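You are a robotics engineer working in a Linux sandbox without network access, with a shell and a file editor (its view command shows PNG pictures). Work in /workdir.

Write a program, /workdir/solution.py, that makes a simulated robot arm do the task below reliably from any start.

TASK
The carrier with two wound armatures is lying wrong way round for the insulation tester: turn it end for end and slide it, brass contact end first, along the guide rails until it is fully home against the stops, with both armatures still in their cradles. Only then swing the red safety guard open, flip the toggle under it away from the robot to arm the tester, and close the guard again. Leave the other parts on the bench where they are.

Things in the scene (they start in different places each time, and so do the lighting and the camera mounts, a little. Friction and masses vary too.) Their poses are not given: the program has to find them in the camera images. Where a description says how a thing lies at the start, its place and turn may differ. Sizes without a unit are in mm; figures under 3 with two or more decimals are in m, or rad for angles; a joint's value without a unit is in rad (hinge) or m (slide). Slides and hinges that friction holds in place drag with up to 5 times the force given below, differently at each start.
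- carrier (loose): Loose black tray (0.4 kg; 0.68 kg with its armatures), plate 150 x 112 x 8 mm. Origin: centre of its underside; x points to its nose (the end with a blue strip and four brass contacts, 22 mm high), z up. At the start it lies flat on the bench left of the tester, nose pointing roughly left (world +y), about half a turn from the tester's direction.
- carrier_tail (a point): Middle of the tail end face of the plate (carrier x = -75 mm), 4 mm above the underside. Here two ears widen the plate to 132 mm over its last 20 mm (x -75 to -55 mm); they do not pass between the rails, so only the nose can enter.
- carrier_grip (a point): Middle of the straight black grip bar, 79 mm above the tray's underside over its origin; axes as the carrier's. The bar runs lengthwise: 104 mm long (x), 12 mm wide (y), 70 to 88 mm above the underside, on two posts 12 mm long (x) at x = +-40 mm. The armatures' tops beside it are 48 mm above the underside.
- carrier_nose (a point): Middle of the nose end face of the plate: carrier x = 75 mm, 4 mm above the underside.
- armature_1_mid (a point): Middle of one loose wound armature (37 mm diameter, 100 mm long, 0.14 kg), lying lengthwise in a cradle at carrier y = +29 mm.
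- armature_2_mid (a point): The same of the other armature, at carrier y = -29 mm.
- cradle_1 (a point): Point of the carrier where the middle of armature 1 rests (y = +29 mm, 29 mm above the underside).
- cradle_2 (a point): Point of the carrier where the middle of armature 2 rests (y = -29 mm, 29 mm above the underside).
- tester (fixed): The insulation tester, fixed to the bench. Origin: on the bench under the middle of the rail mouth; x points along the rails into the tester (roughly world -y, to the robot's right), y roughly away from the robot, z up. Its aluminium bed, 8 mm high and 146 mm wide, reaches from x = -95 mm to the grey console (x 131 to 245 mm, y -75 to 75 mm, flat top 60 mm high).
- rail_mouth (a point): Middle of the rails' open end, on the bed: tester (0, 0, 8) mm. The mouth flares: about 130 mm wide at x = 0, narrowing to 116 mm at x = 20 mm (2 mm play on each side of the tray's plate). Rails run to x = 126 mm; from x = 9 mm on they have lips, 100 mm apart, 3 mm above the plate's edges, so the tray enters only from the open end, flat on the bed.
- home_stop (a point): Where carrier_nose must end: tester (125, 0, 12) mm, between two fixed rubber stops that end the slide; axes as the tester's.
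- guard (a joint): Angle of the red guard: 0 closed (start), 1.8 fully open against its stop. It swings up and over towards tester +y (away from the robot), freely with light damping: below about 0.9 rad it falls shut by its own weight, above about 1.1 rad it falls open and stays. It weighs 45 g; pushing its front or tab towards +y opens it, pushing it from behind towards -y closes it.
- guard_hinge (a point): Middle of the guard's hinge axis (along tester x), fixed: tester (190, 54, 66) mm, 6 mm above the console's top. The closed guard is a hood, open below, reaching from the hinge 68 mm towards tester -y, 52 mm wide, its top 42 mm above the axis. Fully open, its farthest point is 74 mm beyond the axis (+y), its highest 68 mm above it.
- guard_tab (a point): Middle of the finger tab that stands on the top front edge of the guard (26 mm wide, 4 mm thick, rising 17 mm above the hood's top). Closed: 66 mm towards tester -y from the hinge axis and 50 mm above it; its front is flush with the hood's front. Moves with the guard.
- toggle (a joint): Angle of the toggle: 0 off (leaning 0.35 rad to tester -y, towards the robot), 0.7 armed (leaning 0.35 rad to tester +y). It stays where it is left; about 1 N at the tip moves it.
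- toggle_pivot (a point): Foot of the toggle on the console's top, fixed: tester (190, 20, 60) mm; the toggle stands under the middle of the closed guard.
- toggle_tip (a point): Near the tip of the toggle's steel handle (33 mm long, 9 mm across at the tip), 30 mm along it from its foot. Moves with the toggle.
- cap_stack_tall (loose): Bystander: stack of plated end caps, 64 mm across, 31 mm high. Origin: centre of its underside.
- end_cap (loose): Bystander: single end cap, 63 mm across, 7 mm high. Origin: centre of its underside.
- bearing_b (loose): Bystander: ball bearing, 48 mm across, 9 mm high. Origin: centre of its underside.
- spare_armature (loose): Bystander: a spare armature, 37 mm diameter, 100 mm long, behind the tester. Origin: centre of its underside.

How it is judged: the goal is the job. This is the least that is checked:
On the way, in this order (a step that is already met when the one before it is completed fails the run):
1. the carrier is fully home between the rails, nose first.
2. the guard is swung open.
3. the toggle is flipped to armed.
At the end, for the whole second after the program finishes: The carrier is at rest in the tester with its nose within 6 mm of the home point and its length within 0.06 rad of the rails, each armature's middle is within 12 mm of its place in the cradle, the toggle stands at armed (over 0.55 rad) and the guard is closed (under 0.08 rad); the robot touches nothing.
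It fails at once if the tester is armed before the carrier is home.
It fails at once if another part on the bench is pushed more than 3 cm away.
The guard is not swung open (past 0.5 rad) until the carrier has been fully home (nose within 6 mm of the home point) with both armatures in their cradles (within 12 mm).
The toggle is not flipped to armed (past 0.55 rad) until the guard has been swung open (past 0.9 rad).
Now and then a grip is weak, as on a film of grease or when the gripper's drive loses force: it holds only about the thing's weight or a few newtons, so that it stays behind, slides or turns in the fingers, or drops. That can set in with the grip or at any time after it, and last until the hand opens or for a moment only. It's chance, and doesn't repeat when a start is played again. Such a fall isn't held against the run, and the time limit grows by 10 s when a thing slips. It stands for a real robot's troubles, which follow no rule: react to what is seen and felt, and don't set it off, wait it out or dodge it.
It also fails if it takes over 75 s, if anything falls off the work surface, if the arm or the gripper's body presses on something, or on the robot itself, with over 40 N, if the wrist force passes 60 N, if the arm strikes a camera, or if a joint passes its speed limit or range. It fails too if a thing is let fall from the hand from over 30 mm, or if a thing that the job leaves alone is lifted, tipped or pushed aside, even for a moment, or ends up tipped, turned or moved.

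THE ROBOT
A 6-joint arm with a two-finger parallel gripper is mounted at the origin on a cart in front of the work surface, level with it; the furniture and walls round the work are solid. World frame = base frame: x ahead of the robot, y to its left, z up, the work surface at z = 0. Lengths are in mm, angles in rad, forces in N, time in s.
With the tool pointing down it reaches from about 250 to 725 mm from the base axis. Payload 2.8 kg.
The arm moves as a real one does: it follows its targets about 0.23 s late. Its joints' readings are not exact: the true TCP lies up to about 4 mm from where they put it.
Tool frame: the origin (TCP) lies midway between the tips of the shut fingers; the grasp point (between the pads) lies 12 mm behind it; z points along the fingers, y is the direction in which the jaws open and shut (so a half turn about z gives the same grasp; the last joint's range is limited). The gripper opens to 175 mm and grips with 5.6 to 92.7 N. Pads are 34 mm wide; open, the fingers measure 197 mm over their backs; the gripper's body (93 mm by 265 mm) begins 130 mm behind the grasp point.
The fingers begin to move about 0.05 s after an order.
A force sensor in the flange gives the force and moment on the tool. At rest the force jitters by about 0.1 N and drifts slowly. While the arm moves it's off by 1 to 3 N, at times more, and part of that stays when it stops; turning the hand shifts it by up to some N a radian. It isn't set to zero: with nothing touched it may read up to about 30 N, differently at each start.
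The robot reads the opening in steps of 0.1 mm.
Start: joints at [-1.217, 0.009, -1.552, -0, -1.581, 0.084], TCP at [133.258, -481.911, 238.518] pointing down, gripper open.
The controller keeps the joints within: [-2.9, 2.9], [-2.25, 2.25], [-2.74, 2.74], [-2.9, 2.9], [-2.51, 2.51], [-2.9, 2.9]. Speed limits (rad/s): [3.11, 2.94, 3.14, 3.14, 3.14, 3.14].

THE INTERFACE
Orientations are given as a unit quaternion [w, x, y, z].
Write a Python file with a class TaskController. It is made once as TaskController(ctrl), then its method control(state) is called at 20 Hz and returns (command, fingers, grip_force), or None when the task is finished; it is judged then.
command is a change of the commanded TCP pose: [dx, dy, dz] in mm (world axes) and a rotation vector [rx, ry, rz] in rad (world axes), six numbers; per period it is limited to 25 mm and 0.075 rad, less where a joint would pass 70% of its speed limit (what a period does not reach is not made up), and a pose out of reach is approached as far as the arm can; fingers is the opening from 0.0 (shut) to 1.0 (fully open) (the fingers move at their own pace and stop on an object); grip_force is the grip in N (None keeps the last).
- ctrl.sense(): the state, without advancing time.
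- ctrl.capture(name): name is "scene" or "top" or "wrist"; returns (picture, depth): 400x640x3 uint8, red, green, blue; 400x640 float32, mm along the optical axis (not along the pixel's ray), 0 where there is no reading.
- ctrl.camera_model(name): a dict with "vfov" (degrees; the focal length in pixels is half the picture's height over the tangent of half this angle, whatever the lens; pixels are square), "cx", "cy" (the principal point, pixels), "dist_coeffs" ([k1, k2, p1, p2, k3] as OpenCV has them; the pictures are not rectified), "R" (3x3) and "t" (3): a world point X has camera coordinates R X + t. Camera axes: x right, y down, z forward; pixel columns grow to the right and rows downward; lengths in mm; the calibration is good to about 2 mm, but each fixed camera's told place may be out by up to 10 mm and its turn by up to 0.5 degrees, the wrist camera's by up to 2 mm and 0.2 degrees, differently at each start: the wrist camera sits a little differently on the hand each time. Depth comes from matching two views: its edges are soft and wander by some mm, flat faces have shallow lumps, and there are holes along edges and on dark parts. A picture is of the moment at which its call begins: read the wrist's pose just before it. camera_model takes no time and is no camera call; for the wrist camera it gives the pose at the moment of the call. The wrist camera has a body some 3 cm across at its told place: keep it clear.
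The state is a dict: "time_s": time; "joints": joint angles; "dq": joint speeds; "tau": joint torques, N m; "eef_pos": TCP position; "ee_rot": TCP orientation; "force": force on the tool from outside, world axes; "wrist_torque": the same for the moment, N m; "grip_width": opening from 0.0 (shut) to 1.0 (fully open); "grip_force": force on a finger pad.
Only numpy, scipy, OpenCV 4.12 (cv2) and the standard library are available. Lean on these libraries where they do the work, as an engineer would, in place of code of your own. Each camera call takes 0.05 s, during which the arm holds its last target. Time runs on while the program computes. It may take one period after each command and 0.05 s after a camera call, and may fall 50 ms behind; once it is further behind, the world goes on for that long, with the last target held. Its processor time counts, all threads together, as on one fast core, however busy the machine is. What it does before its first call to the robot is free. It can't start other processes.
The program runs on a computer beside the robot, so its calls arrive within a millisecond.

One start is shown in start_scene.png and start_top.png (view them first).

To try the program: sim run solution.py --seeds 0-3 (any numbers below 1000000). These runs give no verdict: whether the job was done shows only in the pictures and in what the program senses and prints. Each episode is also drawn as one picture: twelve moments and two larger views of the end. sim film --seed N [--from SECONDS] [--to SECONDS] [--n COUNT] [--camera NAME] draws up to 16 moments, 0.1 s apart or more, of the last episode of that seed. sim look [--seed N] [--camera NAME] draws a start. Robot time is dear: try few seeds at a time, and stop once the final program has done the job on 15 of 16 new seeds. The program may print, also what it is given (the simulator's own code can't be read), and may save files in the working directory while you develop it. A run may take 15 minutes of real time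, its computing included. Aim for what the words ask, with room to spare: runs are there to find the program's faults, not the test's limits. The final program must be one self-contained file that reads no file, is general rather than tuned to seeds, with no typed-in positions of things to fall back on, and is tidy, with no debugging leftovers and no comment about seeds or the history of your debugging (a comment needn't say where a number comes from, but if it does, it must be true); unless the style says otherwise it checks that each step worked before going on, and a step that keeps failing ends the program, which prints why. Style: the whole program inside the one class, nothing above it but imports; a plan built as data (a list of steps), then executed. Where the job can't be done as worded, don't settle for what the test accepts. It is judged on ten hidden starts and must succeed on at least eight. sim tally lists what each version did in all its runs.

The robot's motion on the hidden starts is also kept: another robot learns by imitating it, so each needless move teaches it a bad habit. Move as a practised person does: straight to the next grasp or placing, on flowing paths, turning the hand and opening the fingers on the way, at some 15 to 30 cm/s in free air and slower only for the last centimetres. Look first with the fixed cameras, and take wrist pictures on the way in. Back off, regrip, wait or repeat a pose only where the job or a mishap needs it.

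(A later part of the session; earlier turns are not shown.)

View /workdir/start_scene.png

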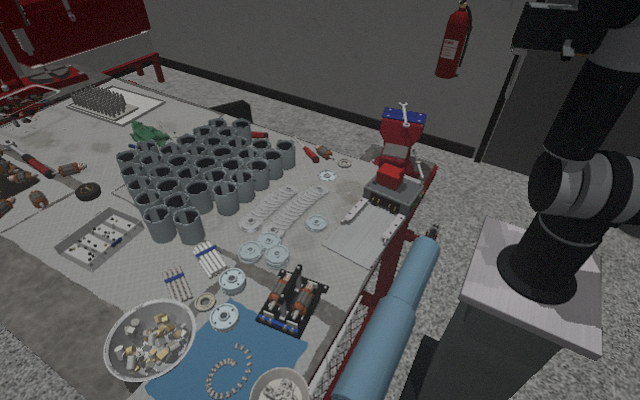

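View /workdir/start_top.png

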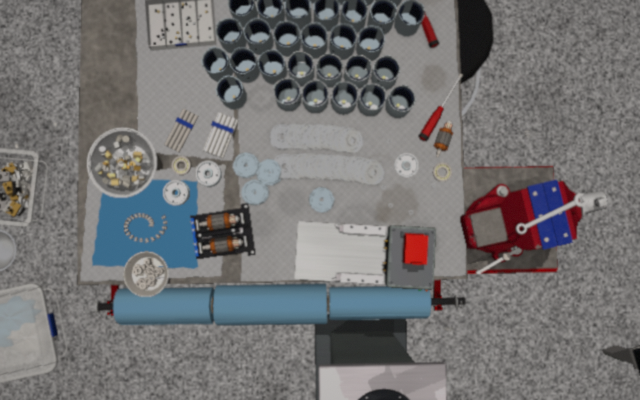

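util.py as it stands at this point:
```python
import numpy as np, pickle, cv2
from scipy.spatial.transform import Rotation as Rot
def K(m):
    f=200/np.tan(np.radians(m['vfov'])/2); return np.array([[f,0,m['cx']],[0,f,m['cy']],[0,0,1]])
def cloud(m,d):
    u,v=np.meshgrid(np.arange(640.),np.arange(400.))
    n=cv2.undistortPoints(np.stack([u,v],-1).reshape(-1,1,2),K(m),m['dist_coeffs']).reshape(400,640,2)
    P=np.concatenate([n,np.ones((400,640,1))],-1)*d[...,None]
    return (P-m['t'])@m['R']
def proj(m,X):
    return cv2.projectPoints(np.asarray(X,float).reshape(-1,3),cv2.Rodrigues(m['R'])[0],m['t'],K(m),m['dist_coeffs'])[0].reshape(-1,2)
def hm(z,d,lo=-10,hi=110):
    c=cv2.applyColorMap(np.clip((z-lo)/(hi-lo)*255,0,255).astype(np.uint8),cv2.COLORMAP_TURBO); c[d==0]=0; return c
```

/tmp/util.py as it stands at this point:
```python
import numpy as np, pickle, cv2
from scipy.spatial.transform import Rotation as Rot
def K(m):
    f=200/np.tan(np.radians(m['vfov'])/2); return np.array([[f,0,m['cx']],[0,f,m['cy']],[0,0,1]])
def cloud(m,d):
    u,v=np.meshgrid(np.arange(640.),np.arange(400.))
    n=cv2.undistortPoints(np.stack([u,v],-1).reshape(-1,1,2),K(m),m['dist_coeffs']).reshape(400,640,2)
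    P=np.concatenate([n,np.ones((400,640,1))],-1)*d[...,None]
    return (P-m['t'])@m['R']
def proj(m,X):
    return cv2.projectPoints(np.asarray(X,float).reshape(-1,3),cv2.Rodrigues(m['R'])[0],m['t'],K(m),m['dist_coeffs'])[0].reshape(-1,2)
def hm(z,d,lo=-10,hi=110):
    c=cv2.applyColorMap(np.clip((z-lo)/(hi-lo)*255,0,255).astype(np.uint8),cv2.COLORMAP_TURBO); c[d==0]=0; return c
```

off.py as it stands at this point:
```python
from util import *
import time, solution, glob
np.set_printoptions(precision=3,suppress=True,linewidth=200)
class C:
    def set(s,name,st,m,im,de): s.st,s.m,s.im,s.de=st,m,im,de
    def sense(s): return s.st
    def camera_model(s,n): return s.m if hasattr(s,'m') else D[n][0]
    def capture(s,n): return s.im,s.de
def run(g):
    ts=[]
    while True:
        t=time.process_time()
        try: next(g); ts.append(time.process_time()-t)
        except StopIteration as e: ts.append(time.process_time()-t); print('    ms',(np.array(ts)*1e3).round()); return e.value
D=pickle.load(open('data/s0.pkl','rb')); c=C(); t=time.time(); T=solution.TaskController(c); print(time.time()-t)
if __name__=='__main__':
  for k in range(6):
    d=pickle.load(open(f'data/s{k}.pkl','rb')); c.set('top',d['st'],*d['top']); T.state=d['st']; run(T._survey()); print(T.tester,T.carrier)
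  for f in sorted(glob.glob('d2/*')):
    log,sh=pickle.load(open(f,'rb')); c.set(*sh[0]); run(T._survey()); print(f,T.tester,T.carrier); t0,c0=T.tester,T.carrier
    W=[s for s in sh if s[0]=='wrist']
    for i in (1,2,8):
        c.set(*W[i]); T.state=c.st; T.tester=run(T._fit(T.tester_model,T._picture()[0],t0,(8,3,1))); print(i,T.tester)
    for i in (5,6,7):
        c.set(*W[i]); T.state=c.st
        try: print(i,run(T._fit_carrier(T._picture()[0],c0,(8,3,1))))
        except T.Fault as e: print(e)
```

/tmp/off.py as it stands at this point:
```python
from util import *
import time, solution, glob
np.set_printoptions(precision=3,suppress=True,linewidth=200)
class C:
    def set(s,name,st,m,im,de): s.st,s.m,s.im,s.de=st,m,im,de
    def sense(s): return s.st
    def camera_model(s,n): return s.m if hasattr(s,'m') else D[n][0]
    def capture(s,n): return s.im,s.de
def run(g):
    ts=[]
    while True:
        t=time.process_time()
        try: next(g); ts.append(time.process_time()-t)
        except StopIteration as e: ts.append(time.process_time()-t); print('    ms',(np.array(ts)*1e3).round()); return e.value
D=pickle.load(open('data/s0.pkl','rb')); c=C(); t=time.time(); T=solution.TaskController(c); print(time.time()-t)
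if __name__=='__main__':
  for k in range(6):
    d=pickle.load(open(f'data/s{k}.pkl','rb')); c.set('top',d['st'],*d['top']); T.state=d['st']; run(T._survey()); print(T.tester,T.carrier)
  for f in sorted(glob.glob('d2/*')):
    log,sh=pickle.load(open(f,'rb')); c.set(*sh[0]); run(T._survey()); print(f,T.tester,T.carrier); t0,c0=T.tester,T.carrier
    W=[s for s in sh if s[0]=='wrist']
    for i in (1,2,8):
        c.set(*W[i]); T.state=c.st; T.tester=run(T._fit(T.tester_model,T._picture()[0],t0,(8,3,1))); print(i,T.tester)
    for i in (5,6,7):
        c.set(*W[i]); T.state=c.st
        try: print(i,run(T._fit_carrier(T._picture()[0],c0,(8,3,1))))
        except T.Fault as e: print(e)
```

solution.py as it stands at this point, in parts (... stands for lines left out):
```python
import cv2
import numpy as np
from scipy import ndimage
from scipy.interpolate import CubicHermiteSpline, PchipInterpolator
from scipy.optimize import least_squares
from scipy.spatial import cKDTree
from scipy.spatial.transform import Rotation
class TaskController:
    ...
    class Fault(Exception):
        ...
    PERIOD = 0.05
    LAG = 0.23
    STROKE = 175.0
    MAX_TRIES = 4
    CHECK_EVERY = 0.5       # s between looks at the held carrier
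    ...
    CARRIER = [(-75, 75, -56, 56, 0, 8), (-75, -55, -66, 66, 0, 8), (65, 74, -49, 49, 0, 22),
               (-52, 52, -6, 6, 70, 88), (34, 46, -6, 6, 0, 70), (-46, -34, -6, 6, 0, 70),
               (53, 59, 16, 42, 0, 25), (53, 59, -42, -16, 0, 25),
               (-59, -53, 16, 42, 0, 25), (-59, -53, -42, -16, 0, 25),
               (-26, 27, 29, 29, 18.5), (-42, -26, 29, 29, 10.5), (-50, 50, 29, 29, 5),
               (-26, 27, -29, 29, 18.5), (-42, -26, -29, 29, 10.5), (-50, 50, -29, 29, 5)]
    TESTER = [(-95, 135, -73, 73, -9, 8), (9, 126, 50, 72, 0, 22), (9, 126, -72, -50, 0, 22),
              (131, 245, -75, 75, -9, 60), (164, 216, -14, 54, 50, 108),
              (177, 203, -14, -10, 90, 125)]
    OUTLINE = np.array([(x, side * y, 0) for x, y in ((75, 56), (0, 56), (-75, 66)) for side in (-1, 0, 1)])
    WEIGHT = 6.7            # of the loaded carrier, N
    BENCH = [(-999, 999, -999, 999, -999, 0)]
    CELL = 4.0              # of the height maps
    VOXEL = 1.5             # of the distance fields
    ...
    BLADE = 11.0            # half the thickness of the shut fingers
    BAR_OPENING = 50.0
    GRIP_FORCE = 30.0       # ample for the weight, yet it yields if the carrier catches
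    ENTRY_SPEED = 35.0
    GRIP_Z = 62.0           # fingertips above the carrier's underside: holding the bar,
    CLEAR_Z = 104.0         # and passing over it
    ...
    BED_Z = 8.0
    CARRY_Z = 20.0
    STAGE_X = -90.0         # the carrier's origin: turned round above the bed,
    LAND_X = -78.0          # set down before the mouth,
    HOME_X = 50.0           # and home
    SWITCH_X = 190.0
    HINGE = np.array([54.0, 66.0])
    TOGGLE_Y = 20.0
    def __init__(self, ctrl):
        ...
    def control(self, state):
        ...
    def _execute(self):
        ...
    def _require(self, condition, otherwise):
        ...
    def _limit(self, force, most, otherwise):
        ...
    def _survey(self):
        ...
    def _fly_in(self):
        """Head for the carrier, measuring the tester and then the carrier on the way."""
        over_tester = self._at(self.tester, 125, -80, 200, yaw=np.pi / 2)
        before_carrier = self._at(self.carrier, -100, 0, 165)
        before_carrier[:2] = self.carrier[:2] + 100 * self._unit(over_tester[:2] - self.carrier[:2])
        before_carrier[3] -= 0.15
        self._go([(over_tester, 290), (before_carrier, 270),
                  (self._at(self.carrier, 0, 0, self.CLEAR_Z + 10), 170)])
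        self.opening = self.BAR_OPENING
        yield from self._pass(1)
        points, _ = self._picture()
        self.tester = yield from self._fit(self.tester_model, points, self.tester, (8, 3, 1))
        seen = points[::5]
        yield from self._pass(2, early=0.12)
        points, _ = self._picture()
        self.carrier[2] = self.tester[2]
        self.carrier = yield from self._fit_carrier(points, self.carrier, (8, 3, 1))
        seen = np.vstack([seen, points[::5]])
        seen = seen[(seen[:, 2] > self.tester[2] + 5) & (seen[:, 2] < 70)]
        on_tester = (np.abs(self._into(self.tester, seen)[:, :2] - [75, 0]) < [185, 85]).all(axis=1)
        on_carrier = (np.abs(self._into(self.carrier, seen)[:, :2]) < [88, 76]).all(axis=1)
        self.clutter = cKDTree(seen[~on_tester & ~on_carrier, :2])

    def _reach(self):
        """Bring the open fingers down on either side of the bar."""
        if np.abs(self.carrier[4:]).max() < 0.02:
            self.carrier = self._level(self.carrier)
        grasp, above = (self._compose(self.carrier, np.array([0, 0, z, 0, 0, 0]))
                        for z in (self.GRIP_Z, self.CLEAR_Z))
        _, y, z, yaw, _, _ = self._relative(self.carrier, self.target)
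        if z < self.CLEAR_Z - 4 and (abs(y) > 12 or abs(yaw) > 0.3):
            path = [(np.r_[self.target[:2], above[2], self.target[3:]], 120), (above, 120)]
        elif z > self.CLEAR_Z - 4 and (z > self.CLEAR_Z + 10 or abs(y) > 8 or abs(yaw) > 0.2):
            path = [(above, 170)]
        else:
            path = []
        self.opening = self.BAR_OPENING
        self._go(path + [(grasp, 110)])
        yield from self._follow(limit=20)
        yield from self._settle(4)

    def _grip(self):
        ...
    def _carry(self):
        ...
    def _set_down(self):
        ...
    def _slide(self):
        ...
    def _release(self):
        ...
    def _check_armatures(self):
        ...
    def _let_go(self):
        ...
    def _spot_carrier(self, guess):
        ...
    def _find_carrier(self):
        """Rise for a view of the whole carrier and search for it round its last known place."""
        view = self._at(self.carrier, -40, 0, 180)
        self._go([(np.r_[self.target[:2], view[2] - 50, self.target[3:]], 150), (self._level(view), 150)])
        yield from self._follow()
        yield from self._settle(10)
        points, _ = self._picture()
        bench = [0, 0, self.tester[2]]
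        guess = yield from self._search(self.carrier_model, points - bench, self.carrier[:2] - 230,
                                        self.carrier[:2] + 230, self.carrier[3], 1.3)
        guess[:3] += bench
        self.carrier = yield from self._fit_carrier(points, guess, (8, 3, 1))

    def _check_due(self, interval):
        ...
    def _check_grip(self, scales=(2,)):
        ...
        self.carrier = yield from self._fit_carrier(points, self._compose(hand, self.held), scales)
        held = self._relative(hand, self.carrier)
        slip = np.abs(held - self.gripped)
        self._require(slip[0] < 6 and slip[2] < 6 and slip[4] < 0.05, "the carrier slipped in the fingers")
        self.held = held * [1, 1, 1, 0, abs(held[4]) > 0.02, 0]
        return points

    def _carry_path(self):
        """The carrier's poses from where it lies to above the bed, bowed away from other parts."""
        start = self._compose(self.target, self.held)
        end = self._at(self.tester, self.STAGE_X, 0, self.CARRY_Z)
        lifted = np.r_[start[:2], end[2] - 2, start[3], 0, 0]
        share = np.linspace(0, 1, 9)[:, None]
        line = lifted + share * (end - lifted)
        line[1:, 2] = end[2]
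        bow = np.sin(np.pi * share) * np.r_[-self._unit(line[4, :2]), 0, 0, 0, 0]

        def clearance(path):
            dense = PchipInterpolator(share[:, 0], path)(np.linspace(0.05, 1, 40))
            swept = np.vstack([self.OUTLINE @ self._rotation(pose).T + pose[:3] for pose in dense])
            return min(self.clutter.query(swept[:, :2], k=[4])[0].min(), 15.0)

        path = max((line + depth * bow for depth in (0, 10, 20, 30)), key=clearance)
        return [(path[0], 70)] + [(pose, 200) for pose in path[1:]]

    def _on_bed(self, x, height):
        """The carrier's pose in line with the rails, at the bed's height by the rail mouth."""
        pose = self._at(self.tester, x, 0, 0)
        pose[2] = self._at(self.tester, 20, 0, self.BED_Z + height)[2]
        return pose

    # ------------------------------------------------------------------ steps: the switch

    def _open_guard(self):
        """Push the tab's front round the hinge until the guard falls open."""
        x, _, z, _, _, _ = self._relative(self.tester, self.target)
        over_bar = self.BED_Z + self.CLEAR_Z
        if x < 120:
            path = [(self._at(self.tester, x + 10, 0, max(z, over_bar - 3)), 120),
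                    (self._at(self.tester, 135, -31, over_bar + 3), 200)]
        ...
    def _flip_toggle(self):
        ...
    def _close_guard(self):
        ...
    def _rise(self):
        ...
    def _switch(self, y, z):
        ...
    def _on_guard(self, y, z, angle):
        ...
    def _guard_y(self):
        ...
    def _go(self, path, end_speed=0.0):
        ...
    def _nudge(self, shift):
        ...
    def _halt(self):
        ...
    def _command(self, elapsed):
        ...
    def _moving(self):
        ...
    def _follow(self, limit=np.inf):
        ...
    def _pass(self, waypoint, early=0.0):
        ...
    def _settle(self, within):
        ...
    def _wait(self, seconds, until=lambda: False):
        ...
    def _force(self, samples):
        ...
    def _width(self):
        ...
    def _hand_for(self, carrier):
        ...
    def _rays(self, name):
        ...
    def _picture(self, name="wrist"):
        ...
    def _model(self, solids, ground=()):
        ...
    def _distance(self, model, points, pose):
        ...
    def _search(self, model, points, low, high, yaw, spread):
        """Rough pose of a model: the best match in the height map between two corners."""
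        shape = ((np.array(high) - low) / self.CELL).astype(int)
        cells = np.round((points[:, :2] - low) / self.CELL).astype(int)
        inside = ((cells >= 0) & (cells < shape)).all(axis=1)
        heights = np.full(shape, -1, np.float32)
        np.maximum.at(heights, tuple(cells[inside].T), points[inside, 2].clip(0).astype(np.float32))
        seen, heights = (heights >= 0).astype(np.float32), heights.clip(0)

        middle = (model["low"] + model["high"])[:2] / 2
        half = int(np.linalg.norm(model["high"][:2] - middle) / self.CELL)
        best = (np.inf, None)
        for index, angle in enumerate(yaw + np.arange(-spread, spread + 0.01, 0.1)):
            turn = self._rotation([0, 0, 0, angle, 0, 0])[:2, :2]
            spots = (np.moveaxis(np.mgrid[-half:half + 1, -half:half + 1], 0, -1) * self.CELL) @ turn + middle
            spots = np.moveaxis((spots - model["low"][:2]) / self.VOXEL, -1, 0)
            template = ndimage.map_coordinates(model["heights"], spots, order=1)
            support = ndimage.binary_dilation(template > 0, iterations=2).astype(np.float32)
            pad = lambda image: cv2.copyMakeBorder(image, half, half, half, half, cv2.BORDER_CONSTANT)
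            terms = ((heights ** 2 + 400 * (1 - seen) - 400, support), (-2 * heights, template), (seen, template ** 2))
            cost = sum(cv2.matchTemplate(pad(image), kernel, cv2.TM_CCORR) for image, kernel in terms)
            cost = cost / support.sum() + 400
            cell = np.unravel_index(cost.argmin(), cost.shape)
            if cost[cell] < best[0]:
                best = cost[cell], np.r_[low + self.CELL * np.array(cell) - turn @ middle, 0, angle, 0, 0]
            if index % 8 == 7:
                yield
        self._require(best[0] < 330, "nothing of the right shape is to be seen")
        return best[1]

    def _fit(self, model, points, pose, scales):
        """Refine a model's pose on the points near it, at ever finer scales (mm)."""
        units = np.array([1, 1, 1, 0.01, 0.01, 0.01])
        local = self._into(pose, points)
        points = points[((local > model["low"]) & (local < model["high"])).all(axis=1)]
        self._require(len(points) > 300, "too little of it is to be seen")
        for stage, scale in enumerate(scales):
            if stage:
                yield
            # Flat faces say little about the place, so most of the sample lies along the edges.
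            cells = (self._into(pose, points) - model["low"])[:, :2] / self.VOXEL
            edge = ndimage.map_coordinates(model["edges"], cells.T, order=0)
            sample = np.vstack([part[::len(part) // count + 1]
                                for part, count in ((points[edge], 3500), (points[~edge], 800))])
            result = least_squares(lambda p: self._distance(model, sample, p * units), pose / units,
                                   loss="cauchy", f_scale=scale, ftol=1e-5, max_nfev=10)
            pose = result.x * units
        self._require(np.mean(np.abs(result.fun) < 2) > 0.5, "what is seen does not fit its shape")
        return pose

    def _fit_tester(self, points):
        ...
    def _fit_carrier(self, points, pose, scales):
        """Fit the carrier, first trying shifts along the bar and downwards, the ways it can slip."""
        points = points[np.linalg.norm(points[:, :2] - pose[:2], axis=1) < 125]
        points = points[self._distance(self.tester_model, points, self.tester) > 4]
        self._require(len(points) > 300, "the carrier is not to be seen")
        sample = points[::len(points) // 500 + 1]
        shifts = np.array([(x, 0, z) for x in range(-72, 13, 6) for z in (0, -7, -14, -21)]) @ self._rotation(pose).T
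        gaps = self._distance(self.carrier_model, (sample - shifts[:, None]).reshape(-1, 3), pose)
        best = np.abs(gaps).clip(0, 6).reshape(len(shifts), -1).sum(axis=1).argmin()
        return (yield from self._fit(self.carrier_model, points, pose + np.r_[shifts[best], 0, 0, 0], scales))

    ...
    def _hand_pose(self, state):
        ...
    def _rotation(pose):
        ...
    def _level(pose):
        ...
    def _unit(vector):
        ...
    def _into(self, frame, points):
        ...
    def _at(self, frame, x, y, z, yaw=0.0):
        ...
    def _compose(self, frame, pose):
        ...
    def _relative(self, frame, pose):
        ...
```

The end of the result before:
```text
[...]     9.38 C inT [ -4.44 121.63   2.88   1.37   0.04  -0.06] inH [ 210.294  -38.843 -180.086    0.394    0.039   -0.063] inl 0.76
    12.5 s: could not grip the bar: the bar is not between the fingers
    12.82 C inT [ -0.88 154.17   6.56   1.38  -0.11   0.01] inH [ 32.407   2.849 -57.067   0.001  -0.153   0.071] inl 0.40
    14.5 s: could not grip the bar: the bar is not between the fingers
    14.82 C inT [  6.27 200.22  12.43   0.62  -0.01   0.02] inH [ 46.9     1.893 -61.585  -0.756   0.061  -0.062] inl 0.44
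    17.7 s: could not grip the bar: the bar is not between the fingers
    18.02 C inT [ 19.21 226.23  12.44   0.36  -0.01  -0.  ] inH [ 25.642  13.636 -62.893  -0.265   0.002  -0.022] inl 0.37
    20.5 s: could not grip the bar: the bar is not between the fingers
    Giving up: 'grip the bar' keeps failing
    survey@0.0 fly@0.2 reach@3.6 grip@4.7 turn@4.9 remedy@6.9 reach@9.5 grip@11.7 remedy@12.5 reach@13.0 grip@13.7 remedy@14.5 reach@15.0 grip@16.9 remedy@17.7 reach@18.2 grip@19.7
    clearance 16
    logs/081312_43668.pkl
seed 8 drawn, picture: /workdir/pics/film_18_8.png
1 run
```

```bash
cd /workdir; cat > v5.py <<'E'
from util import *
log,shots=pickle.load(open('logs/081312_43668.pkl','rb'))
W=[s for s in shots if s[0]=='wrist' and (7.4<s[1]['time_s']<13 or 3<s[1]['time_s']<4)]
print([s[1]['time_s'] for s in W])
cv2.imwrite('a.png',np.vstack([np.hstack([s[3][:300,:,::-1],hm(cloud(s[2],s[4])[...,2],s[4])[:300]]) for s in W]))
E
python3 v5.py
```

View /workdir/a.png

```text
[3.425, 7.525, 9.175, 12.825]
```

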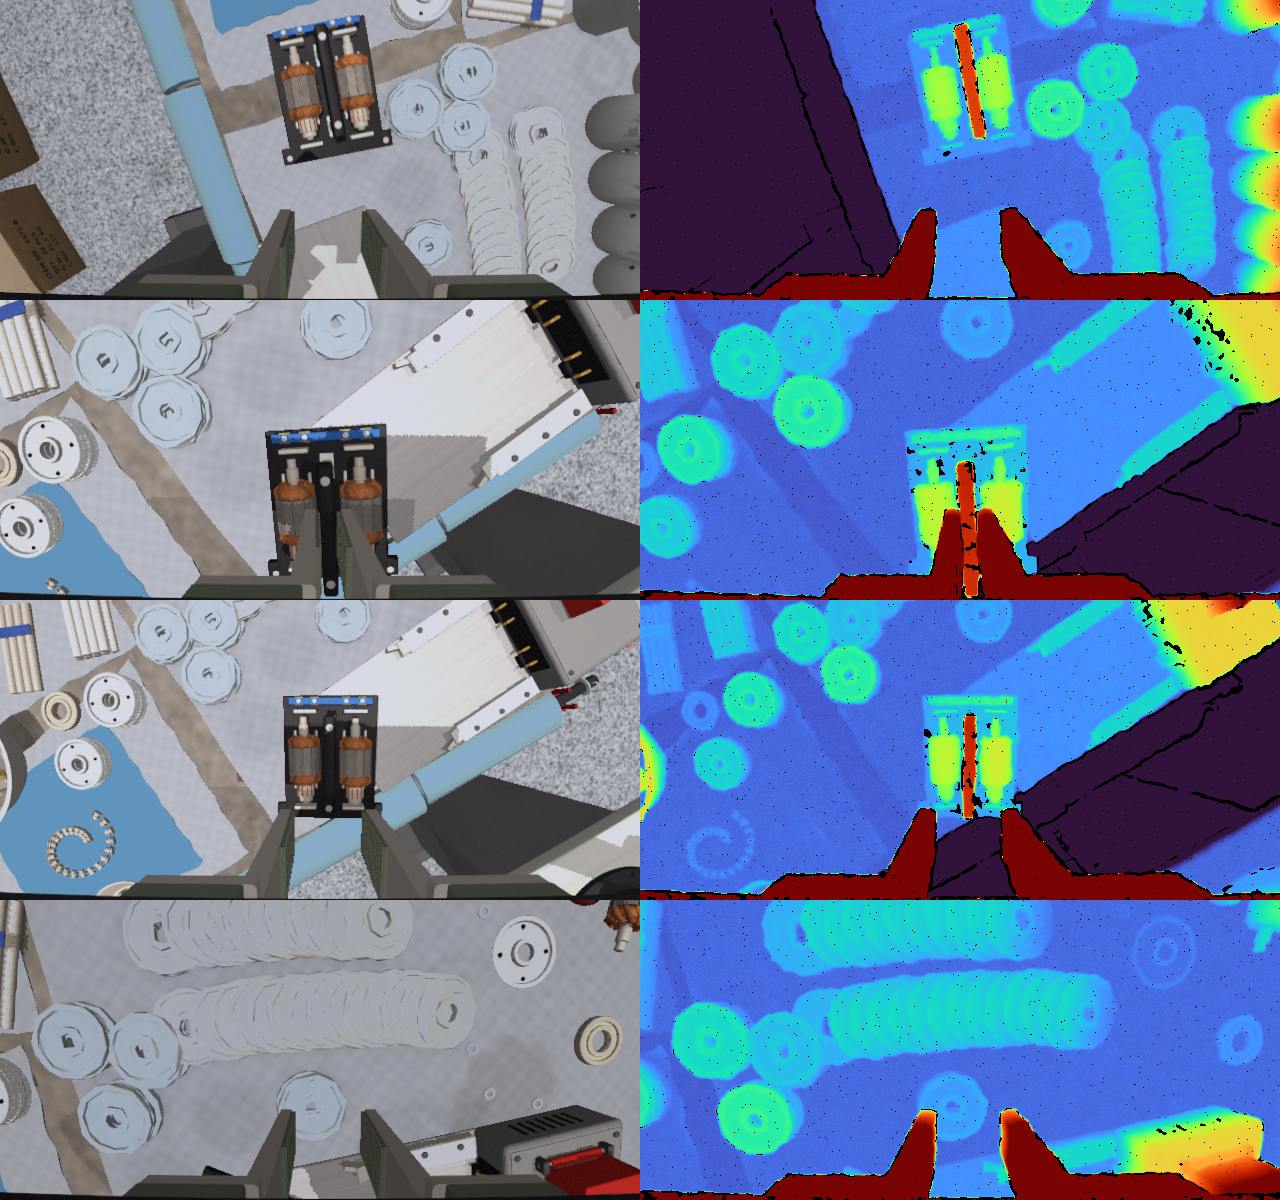

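```bash
cd /workdir; python3 - <<'E'
s=open('solution.py').read()
def rep(a,b):
    global s
    assert s.count(a)==1,a
    s=s.replace(a,b)
def between(a,b,new):
    global s
    i=s.index(a); j=s.index(b,i); s=s[:i]+new+s[j:]
between('''        heights = np.full(shape, -1''','''    def _fit(self''','''        cells, levels = tuple(cells[inside].T), points[inside, 2].clip(0)
        counts, sums = np.zeros((2, *shape), np.float32)
        np.add.at(counts, cells, 1)
        np.add.at(sums, cells, levels)
        heights, seen = sums / counts.clip(1), counts.clip(0, 1)
        # The cost is the mean squared height error; gaps wider than a cell count as 40 mm wrong.
        blind = 1 - cv2.dilate(seen, np.ones((3, 3)))

        middle = (model["low"] + model["high"])[:2] / 2
        half = int(np.linalg.norm(model["high"][:2] - middle) / self.CELL)
        grid = np.moveaxis(np.mgrid[-half:half + 1, -half:half + 1], 0, -1) * self.CELL
        images = np.pad(heights ** 2 + 1600 * blind, half, constant_values=1600), \\
            np.pad(-2 * heights, half), np.pad(seen, half)
        best = (np.inf, None)
        for index, angle in enumerate(yaw + np.arange(-spread, spread + 0.01, 0.1)):
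            turn = self._rotation([0, 0, 0, angle, 0, 0])[:2, :2]
            spots = np.moveaxis((grid @ turn + middle - model["low"][:2]) / self.VOXEL, -1, 0)
            template = ndimage.map_coordinates(model["heights"], spots, order=1)
            support = ndimage.binary_dilation(template > 0, iterations=2).astype(np.float32)
            cost = sum(cv2.matchTemplate(image, kernel, cv2.TM_CCORR)
                       for image, kernel in zip(images, (support, template, template ** 2))) / support.sum()
            cell = np.unravel_index(cost.argmin(), cost.shape)
            if cost[cell] < best[0]:
                best = cost[cell], np.r_[low + self.CELL * np.array(cell) - turn @ middle, 0, angle, 0, 0]
            if index % 8 == 7:
                yield
        self._require(best[0] < 400, "nothing of the right shape is to be seen")
        return best[1]

''')
rep('''        return (yield from self._fit(self.carrier_model, points, pose + np.r_[shifts[best], 0, 0, 0], scales))
''','''        pose = yield from self._fit(self.carrier_model, points, pose + np.r_[shifts[best], 0, 0, 0], scales)
        on_bar = (np.abs(self._into(pose, points) - [0, 0, 88]) < [52, 6, 3]).all(axis=1)
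        self._require(on_bar.sum() > 40, "the carrier's bar is not to be seen")
        return pose
''')
rep("view = self._at(self.carrier, -40, 0, 180)","view = self._at(self.carrier, -55, 0, 180)")
rep('''self.carrier[:2] - 230,
                                        self.carrier[:2] + 230''','''self.carrier[:2] - 200,
                                        self.carrier[:2] + 200''')
rep("for depth in (0, 10, 20, 30))","for depth in range(0, 61, 10))")
open('solution.py','w').write(s)
E
sed -e 's/        self._require(best\[0\] < 400/        print("cost %.0f"%best[0],best[1]); self._require(best[0] < 400/' -e 's/        self._require(on_bar.sum/        print("bar",on_bar.sum()); self._require(on_bar.sum/' solution.py > /tmp/solution.py; ln -sfn /workdir/logs /tmp/logs
cat > /tmp/o2.py <<'E'
from off import *
import io,contextlib
def quiet(g):
    while True:
        try: next(g)
        except StopIteration as e: return e.value
for f in sorted(glob.glob('logs/*')):
    log,sh=pickle.load(open(f,'rb')); c.set(*sh[0]); T.state=c.st; quiet(T._survey())
log,shots=pickle.load(open('logs/081312_43668.pkl','rb')); T.tester=log[-1][4]
for s in shots:
    if s[0]=='wrist' and 5<s[1]['time_s']<13:
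        c.set(*s); T.state=c.st; P=T._picture()[0]; print(s[1]['time_s'],T.hand)
        try:
            g=quiet(T._search(T.carrier_model,P-[0,0,T.tester[2]],T.hand[:2]-200,T.hand[:2]+200,T.hand[3],1.3)); g[2]+=T.tester[2]
            print(T._relative(T.tester,quiet(T._fit_carrier(P,g,(8,3,1)))))
        except T.Fault as e: print(e)
# path clearance over random starts
from scipy.spatial import cKDTree
from scipy.interpolate import PchipInterpolator
rng=np.random.default_rng(0)
s=[s for s in shots if s[0]=='wrist'][1]; c.set(*s); T.state=c.st; P=T._picture()[0][::5]; P=P[(P[:,2]>T.tester[2]+5)&(P[:,2]<70)&(P[:,0]>520)]
car=T._compose(T.tester,np.array([-235.5,75.16,0,2.98,0,0])); print(car)
P=P[~(abs(T._into(car,P)[:,:2])<[82,70]).all(1)]
T.clutter=cKDTree(P[:,:2]); T.held=np.array([0,0,-62,0,0,0.]); res=[]
big=np.array([(x,s*y,0) for x,y in [(x,56) for x in range(-55,76,10)]+[(-75,66),(-55,66),(75,28),(75,0),(-75,30),(-75,0)] for s in (-1,1)])
for i in range(400):
    st=np.array([rng.uniform(430,520),rng.uniform(270,440),0,1.57+rng.uniform(-.6,.6),0,0]); T.tester=np.array([rng.uniform(430,452),rng.uniform(55,130),0,-1.57+rng.uniform(-.1,.1),0,0])
    cl=lambda p:T.clutter.query((big@T._rotation(p).T+p[:3])[:,:2],k=[4])[0].min()
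    if cl(st)<8: continue
    T.target=st+[0,0,62,0,0,0]; t=time.process_time(); p=np.array([q for q,_ in T._carry_path()]); t=time.process_time()-t
    D=PchipInterpolator(np.linspace(0,1,9),p)(np.linspace(0,1,60)); res.append([min(map(cl,D)),cl(st),D[:,0].min(),t*1e3,*st[[0,1,3]]])
res=np.array(res); print(len(res)); print(res[np.argsort(res[:,0])[:20]].round(1)); print(res[:,2].min())
E
cd /tmp; OMP_NUM_THREADS=1 python3 o2.py
```

```text
0.5387232303619385
cost 81 [448.     59.      0.     -1.571   0.      0.   ]
cost 82 [472.    276.      0.      1.771   0.      0.   ]
cost 81 [440.     59.      0.     -1.571   0.      0.   ]
cost 105 [440.    360.      0.      1.271   0.      0.   ]
cost 89 [436.512 130.625   0.     -1.471   0.      0.   ]
cost 89 [448.    432.      0.      1.371   0.      0.   ]
cost 71 [443.488  90.625   0.     -1.671   0.      0.   ]
cost 94 [440.    332.      0.      1.671   0.      0.   ]
cost 78 [451.488  74.625   0.     -1.671   0.      0.   ]
cost 112 [460.    380.      0.      1.471   0.      0.   ]
cost 93 [440.     75.      0.     -1.571   0.      0.   ]
cost 103 [468.    380.      0.      2.071   0.      0.   ]
cost 90 [455.488 106.625   0.     -1.671   0.      0.   ]
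cost 133 [436.    364.      0.      1.171   0.      0.   ]
cost 79 [455.488 110.625   0.     -1.671   0.      0.   ]
cost 102 [444.    328.      0.      1.771   0.      0.   ]
cost 81 [448.    115.      0.     -1.571   0.      0.   ]
cost 119 [500.    360.      0.      1.471   0.      0.   ]
5.425 [496.242 360.012  75.909   1.467   0.004   0.003]
cost 459 [496.242 372.012   0.      1.467   0.      0.   ]
nothing of the right shape is to be seen
5.925 [475.111 334.569  86.767   1.042   0.003   0.001]
cost 483 [599.111 310.569   0.      1.442   0.      0.   ]
nothing of the right shape is to be seen
6.425 [448.66  293.729  87.233   0.38    0.002  -0.001]
cost 636 [460.66  297.729   0.      0.38    0.      0.   ]
nothing of the right shape is to be seen
6.925 [433.022 259.626  87.597  -0.286   0.001  -0.001]
cost 482 [437.022 259.626   0.     -0.286   0.      0.   ]
nothing of the right shape is to be seen
7.525 [431.404 247.622  89.106  -0.601  -0.001   0.006]
cost 425 [435.404 243.622   0.     -0.501   0.      0.   ]
nothing of the right shape is to be seen
9.175 [401.175 271.143 183.046  -0.545  -0.001   0.001]
cost 212 [433.175 247.143   0.     -0.545   0.      0.   ]
bar 404
[-122.139    1.826    5.905    0.973   -0.037   -0.058]
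12.825 [560.768 136.844  68.972  -0.143   0.039  -0.063]
cost 486 [652.768 104.844   0.     -0.043   0.      0.   ]
nothing of the right shape is to be seen
[497.377 361.185   3.933   1.47   -0.001  -0.004]
293
[[  2.3   9.2 433.5   7.3 518.5 433.5   1. ]
 [  2.4   8.7 429.9   7.4 518.5 412.3   1.9]
 [  2.5  13.  427.8   6.7 497.8 357.2   1. ]
 [  2.7  18.8 430.2   6.4 515.7 437.4   1.7]
 [  3.2  18.6 421.    6.5 495.7 365.    1. ]
 [  3.7   9.5 415.7   7.9 492.7 325.8   1.2]
 [  3.7  11.6 422.7   6.7 493.8 404.2   1.9]
 [  3.8   9.8 411.8   7.3 494.  413.5   1.8]
 [  4.   14.6 422.2   6.8 513.5 434.5   1. ]
 [  4.4  12.1 416.7   6.4 492.  336.1   1.1]
 [  5.   11.5 402.2   6.5 484.2 334.8   1. ]
 [  5.2  17.4 419.1   7.1 495.3 365.7   1.1]
 [  6.    8.  413.6   6.8 507.4 391.4   1.1]
 [  6.2  22.4 415.7   7.  489.7 409.4   2. ]
 [  6.3  22.5 421.5   7.2 507.7 431.    1.7]
 [  6.5  10.4 420.7   6.7 510.4 407.2   1.1]
 [  6.8  13.4 408.6   6.9 488.5 327.5   1.2]
 [  7.2  11.3 413.    6.6 500.5 271.2   1.7]
 [  7.8  12.3 414.3   6.8 486.6 312.7   1.2]
 [  8.    8.  429.6   7.5 480.1 401.2   1.8]]
399.3918076768298
```

```bash
cd /workdir; python3 - <<'E'
s=open('solution.py').read()
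def rep(a,b):
    global s
    assert s.count(a)==1,a
    s=s.replace(a,b)
def between(a,b,new):
    global s
    i=s.index(a); j=s.index(b,i); s=s[:i]+new+s[j:]
between("    OUTLINE =","    WEIGHT","""    OUTLINE = np.array([(x, side * y, 0) for side in (-1, 1) for x, y in (
        (75, 10), (75, 33), (75, 56), (50, 56), (25, 56), (0, 56), (-25, 56),
        (-55, 66), (-75, 66), (-75, 40), (-75, 13))])
""")
between("    def _carry_path","    def _on_bed",'''    def _carry_path(self):
        """The carrier's poses from where it lies to above the bed.

        Where other parts are near, the path bows towards the robot and the turn starts later.
        """
        start = self._level(self._compose(self.target, self.held))
        end = self._at(self.tester, self.STAGE_X, 0, self.CARRY_Z)
        start[2] = end[2]
        inwards = -self._unit(start[:2] + end[:2])

        def path(bow, delay, count):
            share = np.linspace(0, 1, count)[:, None]
            poses = start + share * (end - start)
            poses[:, :2] += bow * np.sin(np.pi * share ** (1 - delay)) * inwards
            poses[:, 3:4] = start[3] + ((share - delay) / (1 - delay)).clip(0) * (end[3] - start[3])
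            return poses

        def clearance(poses):
            turns = Rotation.from_euler("ZYX", poses[:, 3:]).as_matrix()
            swept = self.OUTLINE @ turns.transpose(0, 2, 1) + poses[:, None, :3]
            return self.clutter.query(swept[..., :2], k=[4], distance_upper_bound=30)[0].min()

        enough = min(14.0, clearance(start[None]) - 1)
        shapes = [(bow, delay) for delay in (0, 0.125, 0.25, 0.375) for bow in range(0, 51, 10)]
        poses = path(*max(shapes, key=lambda shape: min(clearance(path(*shape, 33)), enough)), 9)
        return [(poses[0] - [0, 0, 2, 0, 0, 0], 70)] + [(pose, 200) for pose in poses[1:]]

''')
rep('''        on_carrier = (np.abs(self._into(self.carrier, seen)[:, :2]) < [88, 76]).all(axis=1)
''','''        on_carrier = ((np.abs(self._into(self.carrier, seen)[:, :2]) < [88, 62]).all(axis=1)
                      | (self._distance(self.carrier_model, seen, self.carrier) < 7))
''')
open('solution.py','w').write(s)
E
cp solution.py /tmp/solution.py; cd /tmp; cat >> o2.py <<'E'
print('logs')
for f in sorted(glob.glob('logs/*')):
    log,sh=pickle.load(open(f,'rb')); c.set(*sh[0]); T.state=c.st; quiet(T._survey())
    T.target=T.hand=T._hand_pose(c.st); T.track=None; q=iter(sh[1:3])
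    def ps(*a,**k):
        c.set(*next(q)); T.state=c.st; return; yield
    T._pass=ps; quiet(T._fly_in()); T.target=T.carrier+[0,0,62,0,0,0]; st=T.carrier
    p=np.array([q for q,_ in T._carry_path()]); D=PchipInterpolator(np.linspace(0,1,9),p)(np.linspace(0,1,60))
    print(f,round(cl(st)),round(min(map(cl,D))),p[:,0].round(),p[:3,3].round(2))
E
OMP_NUM_THREADS=1 python3 o2.py | tail -34
```

```text
nothing of the right shape is to be seen
[497.377 361.185   3.933   1.47   -0.001  -0.004]
293
[[  1.9   8.7 452.1   5.7 518.5 412.3   1.9]
 [  2.6  11.6 442.    5.2 493.8 404.2   1.9]
 [  3.1  18.8 438.    5.8 515.7 437.4   1.7]
 [  5.6  22.5 437.9   6.1 507.7 431.    1.7]
 [  5.7   9.8 428.    5.1 494.  413.5   1.8]
 [  8.    8.  429.6   4.7 480.1 401.2   1.8]
 [  8.    8.  430.1   5.  507.4 391.4   1.1]
 [  8.1   9.  425.8   5.4 479.6 274.7   1.2]
 [  8.3   8.3 434.1   6.1 507.4 400.    1.4]
 [  9.2   9.2 436.7   5.6 518.5 433.5   1. ]
 [  9.2   9.4 435.2   5.3 494.6 337.7   1.6]
 [  9.5   9.5 441.5   5.  492.7 325.8   1.2]
 [  9.6  10.8 423.8   5.6 481.  274.6   1.3]
 [  9.7  22.4 430.3   5.6 489.7 409.4   2. ]
 [  9.9   9.9 430.7   5.5 497.5 297.9   1.8]
 [  9.9  10.8 428.9   5.1 470.2 271.5   1. ]
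 [ 10.2  10.4 437.6   5.6 510.4 407.2   1.1]
 [ 10.4  10.4 430.8   5.  497.3 284.7   1.5]
 [ 10.5  10.5 436.1   4.7 461.  343.2   2.1]
 [ 10.5  11.3 430.2   5.3 500.5 271.2   1.7]]
408.00221696972676
logs
logs/080419_43861.pkl 38 18 [463. 449. 437. 428. 422. 421. 424. 429. 436.] [1.75 1.33 0.92]
logs/080646_43393.pkl 70 6 [435. 425. 416. 410. 408. 409. 414. 422. 432.] [1.27 0.92 0.57]
logs/080647_44134.pkl 33 7 [450. 445. 440. 436. 433. 431. 430. 431. 432.] [1.4  1.04 0.68]
logs/080648_44781.pkl 48 16 [446. 437. 430. 425. 425. 428. 435. 445. 456.] [1.64 1.23 0.82]
logs/080651_43589.pkl 48 5 [449. 435. 423. 414. 411. 412. 419. 429. 442.] [1.43 1.04 0.66]
logs/081053_43616.pkl 16 8 [465. 441. 424. 413. 409. 410. 417. 426. 437.] [2.15 2.15 1.62]
logs/081053_44472.pkl 72 16 [434. 436. 438. 440. 442. 444. 447. 449. 451.] [1.17 0.82 0.48]
logs/081055_44272.pkl 30 18 [437. 438. 439. 441. 442. 443. 444. 445. 446.] [1.72 1.31 0.89]
logs/081312_43668.pkl 3 3 [497. 486. 475. 465. 456. 448. 441. 436. 431.] [1.47 1.1  0.72]
```

```bash
cd /tmp; cat >> o2.py <<'E'
    im=np.full((400,500,3),255,np.uint8); px=lambda q:(int(560-q[1]),int(700-q[0]))
    for q in T.clutter.data: cv2.circle(im,px(q),1,(0,0,0),-1)
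    for q in D[::2]:
        for w in T.OUTLINE@T._rotation(q).T+q[:3]: cv2.circle(im,px(w),0,(0,0,255),-1)
    IM=globals().get('IM',[])+[im]
cv2.imwrite('/workdir/a.png',np.vstack([np.hstack(IM[i:i+3]) for i in (0,3,6)]))
E
OMP_NUM_THREADS=1 python3 o2.py >/dev/null
```

View /workdir/a.png

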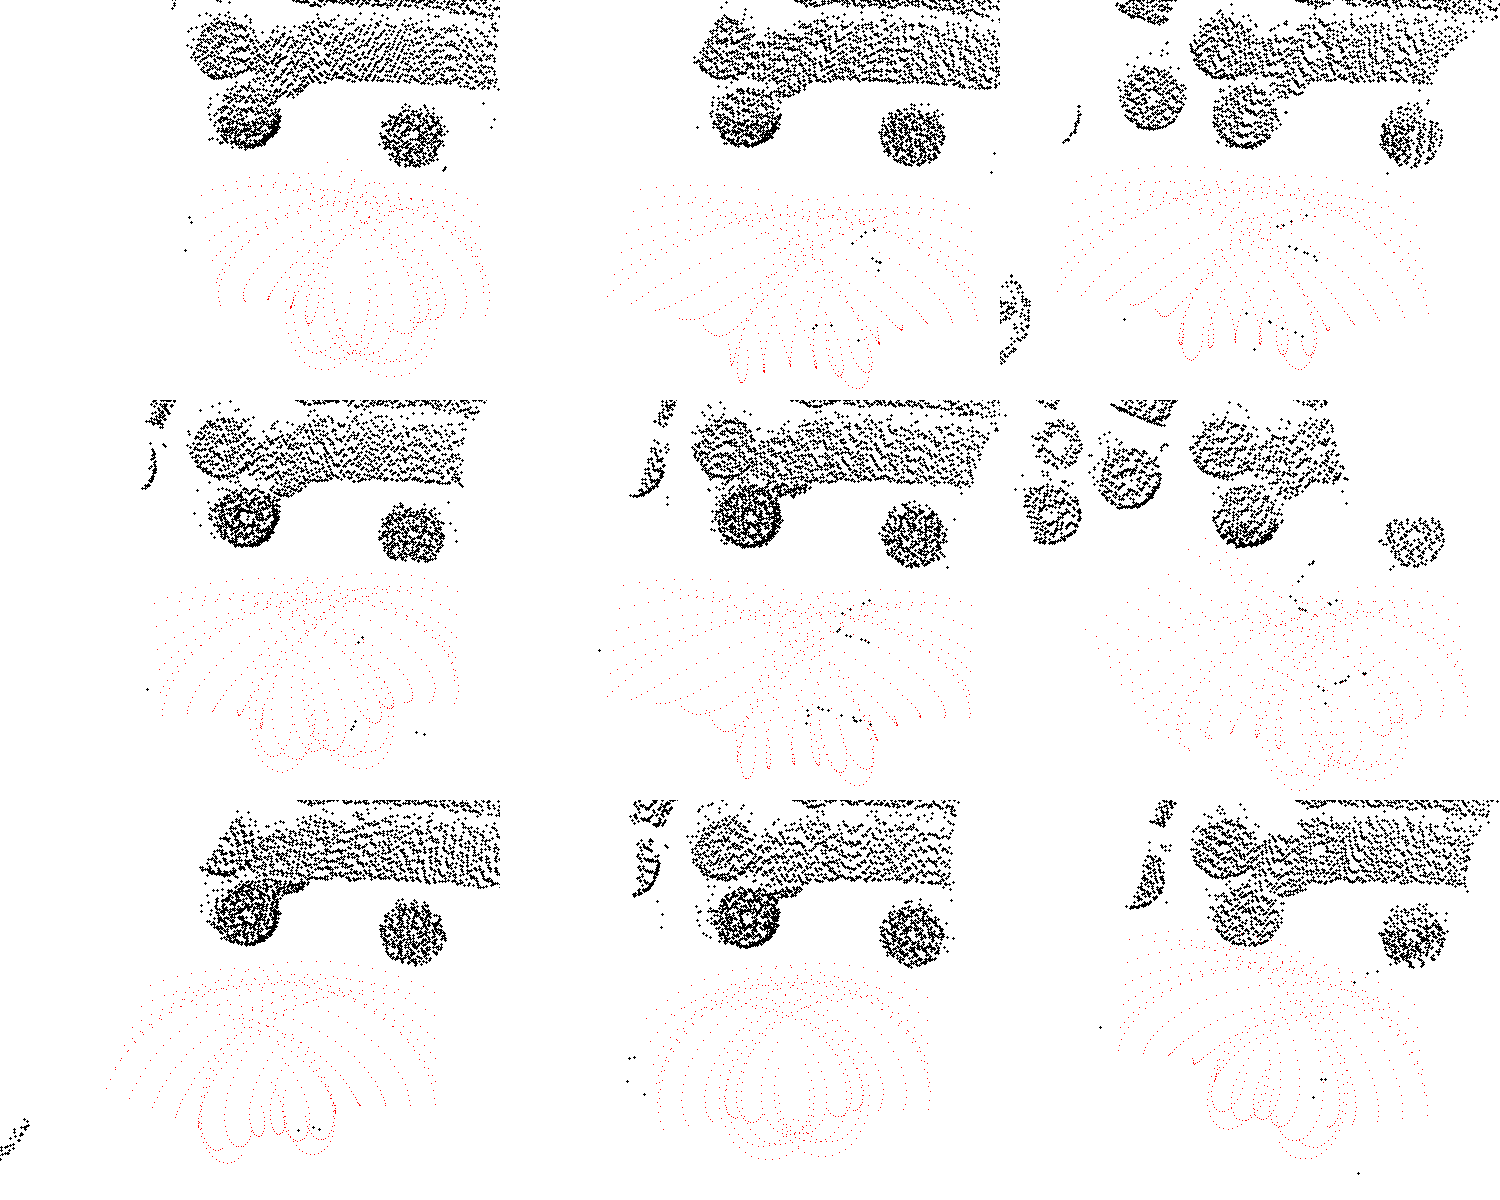

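```bash
cd /workdir; python3 - <<'E'
s=open('solution.py').read()
def rep(a,b):
    global s
    assert s.count(a)==1,a
    s=s.replace(a,b)
def between(a,b,new):
    global s
    i=s.index(a); j=s.index(b,i); s=s[:i]+new+s[j:]
between("        seen = np.vstack([seen, points[::5]])","    def _reach",'''        yield
        self._map_clutter(np.vstack([seen, points[::5]]))

    def _map_clutter(self, points):
        """Keep what stands on the bench near the way, other than the tester and the carrier."""
        near = np.linalg.norm(points[:, :2] - self._at(self.tester, -200, 0, 0)[:2], axis=1) < 300
        points = points[near & (points[:, 2] > self.tester[2] + 5) & (points[:, 2] < 70)]
        on_tester = (np.abs(self._into(self.tester, points)[:, :2] - [75, 0]) < [185, 85]).all(axis=1)
        on_carrier = ((np.abs(self._into(self.carrier, points)[:, :2]) < [88, 62]).all(axis=1)
                      | (self._distance(self.carrier_model, points, self.carrier) < 7))
        points = points[~on_tester & ~on_carrier]
        # The soft depth edges of the fingers leave lone points in mid air.
        solid = cKDTree(points).query(points, k=[6])[0][:, 0] < 8
        self.clutter = cKDTree(points[solid, :2])

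''')
between("        def clearance(poses):","        return [(poses[0] -",'''        def clearances(poses):
            turns = Rotation.from_euler("ZYX", poses[:, 3:]).as_matrix()
            swept = self.OUTLINE @ turns.transpose(0, 2, 1) + poses[:, None, :3]
            return self.clutter.query(swept[..., :2], distance_upper_bound=30)[0].min(axis=1)

        # It may start close to a part, but must then draw away; the plainest path that does is taken.
        wanted = np.minimum(clearances(start[None]) - 1 + np.linspace(0, 40, 33), 12)
        shapes = [(bow, delay) for delay in (0, 0.125, 0.25, 0.375) for bow in range(0, 51, 10)]
        best = min(shapes, key=lambda shape: (wanted - clearances(path(*shape, 33))).clip(0).max())
        poses = path(*best, 9)
''')
open('solution.py','w').write(s)
E
cp solution.py /tmp/solution.py; cd /tmp; sed -i 's/,k=\[4\])\[0\].min()/)[0].min()/; s/^T.clutter=cKDTree(P\[:,:2\])/P=P[cKDTree(P).query(P,k=[6])[0][:,0]<8]; T.clutter=cKDTree(P[:,:2])/' o2.py; OMP_NUM_THREADS=1 python3 o2.py | tail -32; cd /workdir; sed -i 's/,k=\[4\])\[0\].min()/)[0].min()/' dbg.py
rm -rf injq; mkdir injq; cat solution.py dbg.py inj2.py > dev.py; sed '$d' inj.py >> dev.py; echo "CASES=[[('turn',1.9,None),('slide',1.2,None)]]" >> dev.py; sim run dev.py --seeds 8
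```

```text
288
[[  0.5   8.4 442.9   5.4 518.5 412.3   1.9]
 [  1.2  15.2 437.1   4.5 493.8 404.2   1.9]
 [  2.1  24.3 429.3   4.8 507.7 431.    1.7]
 [  2.9  18.2 438.    5.5 515.7 437.4   1.7]
 [  4.6  11.8 428.    4.8 494.  413.5   1.8]
 [  8.2   8.2 424.5   4.6 497.5 297.9   1.8]
 [  8.2   8.2 424.3   4.9 481.  274.6   1.3]
 [  8.3   8.3 426.1   4.9 492.7 325.8   1.2]
 [  8.8   8.8 441.8   5.  482.5 343.8   1.7]
 [  8.9   8.9 412.4   4.8 470.2 271.5   1. ]
 [  8.9   8.9 428.5   4.7 494.6 337.7   1.6]
 [  9.2  23.3 430.3   5.  489.7 409.4   2. ]
 [  9.3   9.3 433.3   5.1 518.5 433.5   1. ]
 [  9.5  17.5 428.7   4.6 481.6 401.6   2. ]
 [  9.8   9.8 427.8   4.3 461.  343.2   2.1]
 [  9.8  10.1 430.2   4.8 500.5 271.2   1.7]
 [  9.8   9.8 437.7   5.4 484.6 394.    1.6]
 [  9.8   9.8 432.1   4.6 493.5 388.2   1.5]
 [  9.9   9.9 434.7   5.2 492.  336.1   1.1]
 [ 10.3  10.3 432.5   4.8 486.6 312.7   1.2]]
400.2386230782648
logs
logs/080419_43861.pkl 35 17 [463. 449. 437. 428. 422. 421. 424. 429. 436.] [1.75 1.33 0.92]
logs/080646_43393.pkl 70 18 [435. 435. 434. 434. 433. 433. 432. 432. 432.] [1.27 0.92 0.57]
logs/080647_44134.pkl 31 19 [450. 448. 446. 443. 441. 439. 436. 434. 432.] [1.4  1.04 0.68]
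logs/080648_44781.pkl 46 14 [446. 437. 430. 425. 425. 428. 435. 445. 456.] [1.64 1.23 0.82]
logs/080651_43589.pkl 48 12 [449. 444. 441. 438. 436. 436. 437. 439. 442.] [1.43 1.04 0.66]
logs/081053_43616.pkl 15 11 [465. 435. 420. 412. 410. 413. 420. 428. 437.] [2.15 2.15 2.15]
logs/081053_44472.pkl 72 14 [434. 436. 438. 440. 442. 444. 447. 449. 451.] [1.17 0.82 0.48]
logs/081055_44272.pkl 46 17 [437. 438. 439. 441. 442. 443. 444. 445. 446.] [1.72 1.31 0.89]
logs/081312_43668.pkl 2 2 [497. 473. 451. 433. 422. 416. 417. 423. 431.] [1.47 1.1  0.72]
seed 8: ran (21.32 s, 0.12 s of it while the program computed)
  peaks (forces smoothed over 0.04 s; joint_speed as a share of its limit): {'wrist_N': 13.46, 'joint_speed': 0.45}
  printed:
    CASE [('turn', 1.9, None), ('slide', 1.2, None)]
    2.48 T [436.899 121.539   3.478  -1.51    0.001   0.005]
    3.42 C inT [-235.03   74.64   -0.03    2.97   -0.      0.  ] inH [ 119.208   -1.009 -166.04     0.21    -0.002   -0.   ] inl 0.66
    6.83 INJECT
    6.9 s: could not turn the carrier round: the carrier slipped in the fingers
    7.53 C inT [-121.25   -2.82    5.89    1.21   -0.02   -0.06] inH [  2.116  -4.226 -78.997   0.058  -0.025  -0.063] inl 0.88
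    9.43 C inT [-120.97   -3.74    6.05    1.21   -0.02   -0.07] inH [  57.378  -11.426 -177.829    0.003   -0.025   -0.063] inl 0.85
    12.62 C inT [-91.59   1.94  16.45   0.12  -0.01  -0.  ] inH [  0.74    0.945 -65.39    0.001  -0.005   0.002] inl 0.85
    12.78 T [437.533 118.769   3.521  -1.518   0.005   0.002]
    14.53 INJECT
    14.8 s: could not slide it home: the carrier slipped in the fingers
    15.18 C inT [-23.47   0.11   7.93   0.    -0.01  -0.01] inH [-49.608   0.178 -65.009   0.005  -0.001  -0.007] inl 0.70
    15.62 C inT [-23.4   -1.06   7.75   0.    -0.01  -0.  ] inH [-50.785  -0.166 -65.069   0.004  -0.002  -0.001] inl 0.76
    16.93 C inT [-23.29   0.24   7.75   0.01  -0.01   0.  ] inH [ -0.521   1.13  -62.428   0.005  -0.002   0.004] inl 0.78
    17.07 T [437.637 119.869   3.729  -1.511   0.007   0.002]
    19.32 C inT [50.65 -0.45  7.77  0.01 -0.01  0.  ] inH [ -2.033   0.43  -63.222   0.007  -0.004   0.004] inl 0.81
    19.48 T [437.765 119.428   4.178  -1.514   0.008  -0.001]
    19.6 s: could not check the armatures: one is out of its cradle
    19.7 s: could not check the armatures: one is out of its cradle
    19.8 s: could not check the armatures: one is out of its cradle
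    19.9 s: could not check the armatures: one is out of its cradle
    Giving up: 'check the armatures' keeps failing
    survey@0.0 fly@0.2 reach@3.6 grip@4.7 turn@4.9 remedy@6.9 reach@9.5 grip@10.9 turn@11.2 set@12.6 slide@13.3 remedy@14.8 reach@15.8 grip@16.7 turn@16.9 set@16.9 slide@17.5 release@19.2 check@19.5 check@19.6 check@19.7 check@19.8
    clearance 1
    logs/081704_43776.pkl
seed 8 drawn, picture: /workdir/pics/film_19_8.png
1 run
```

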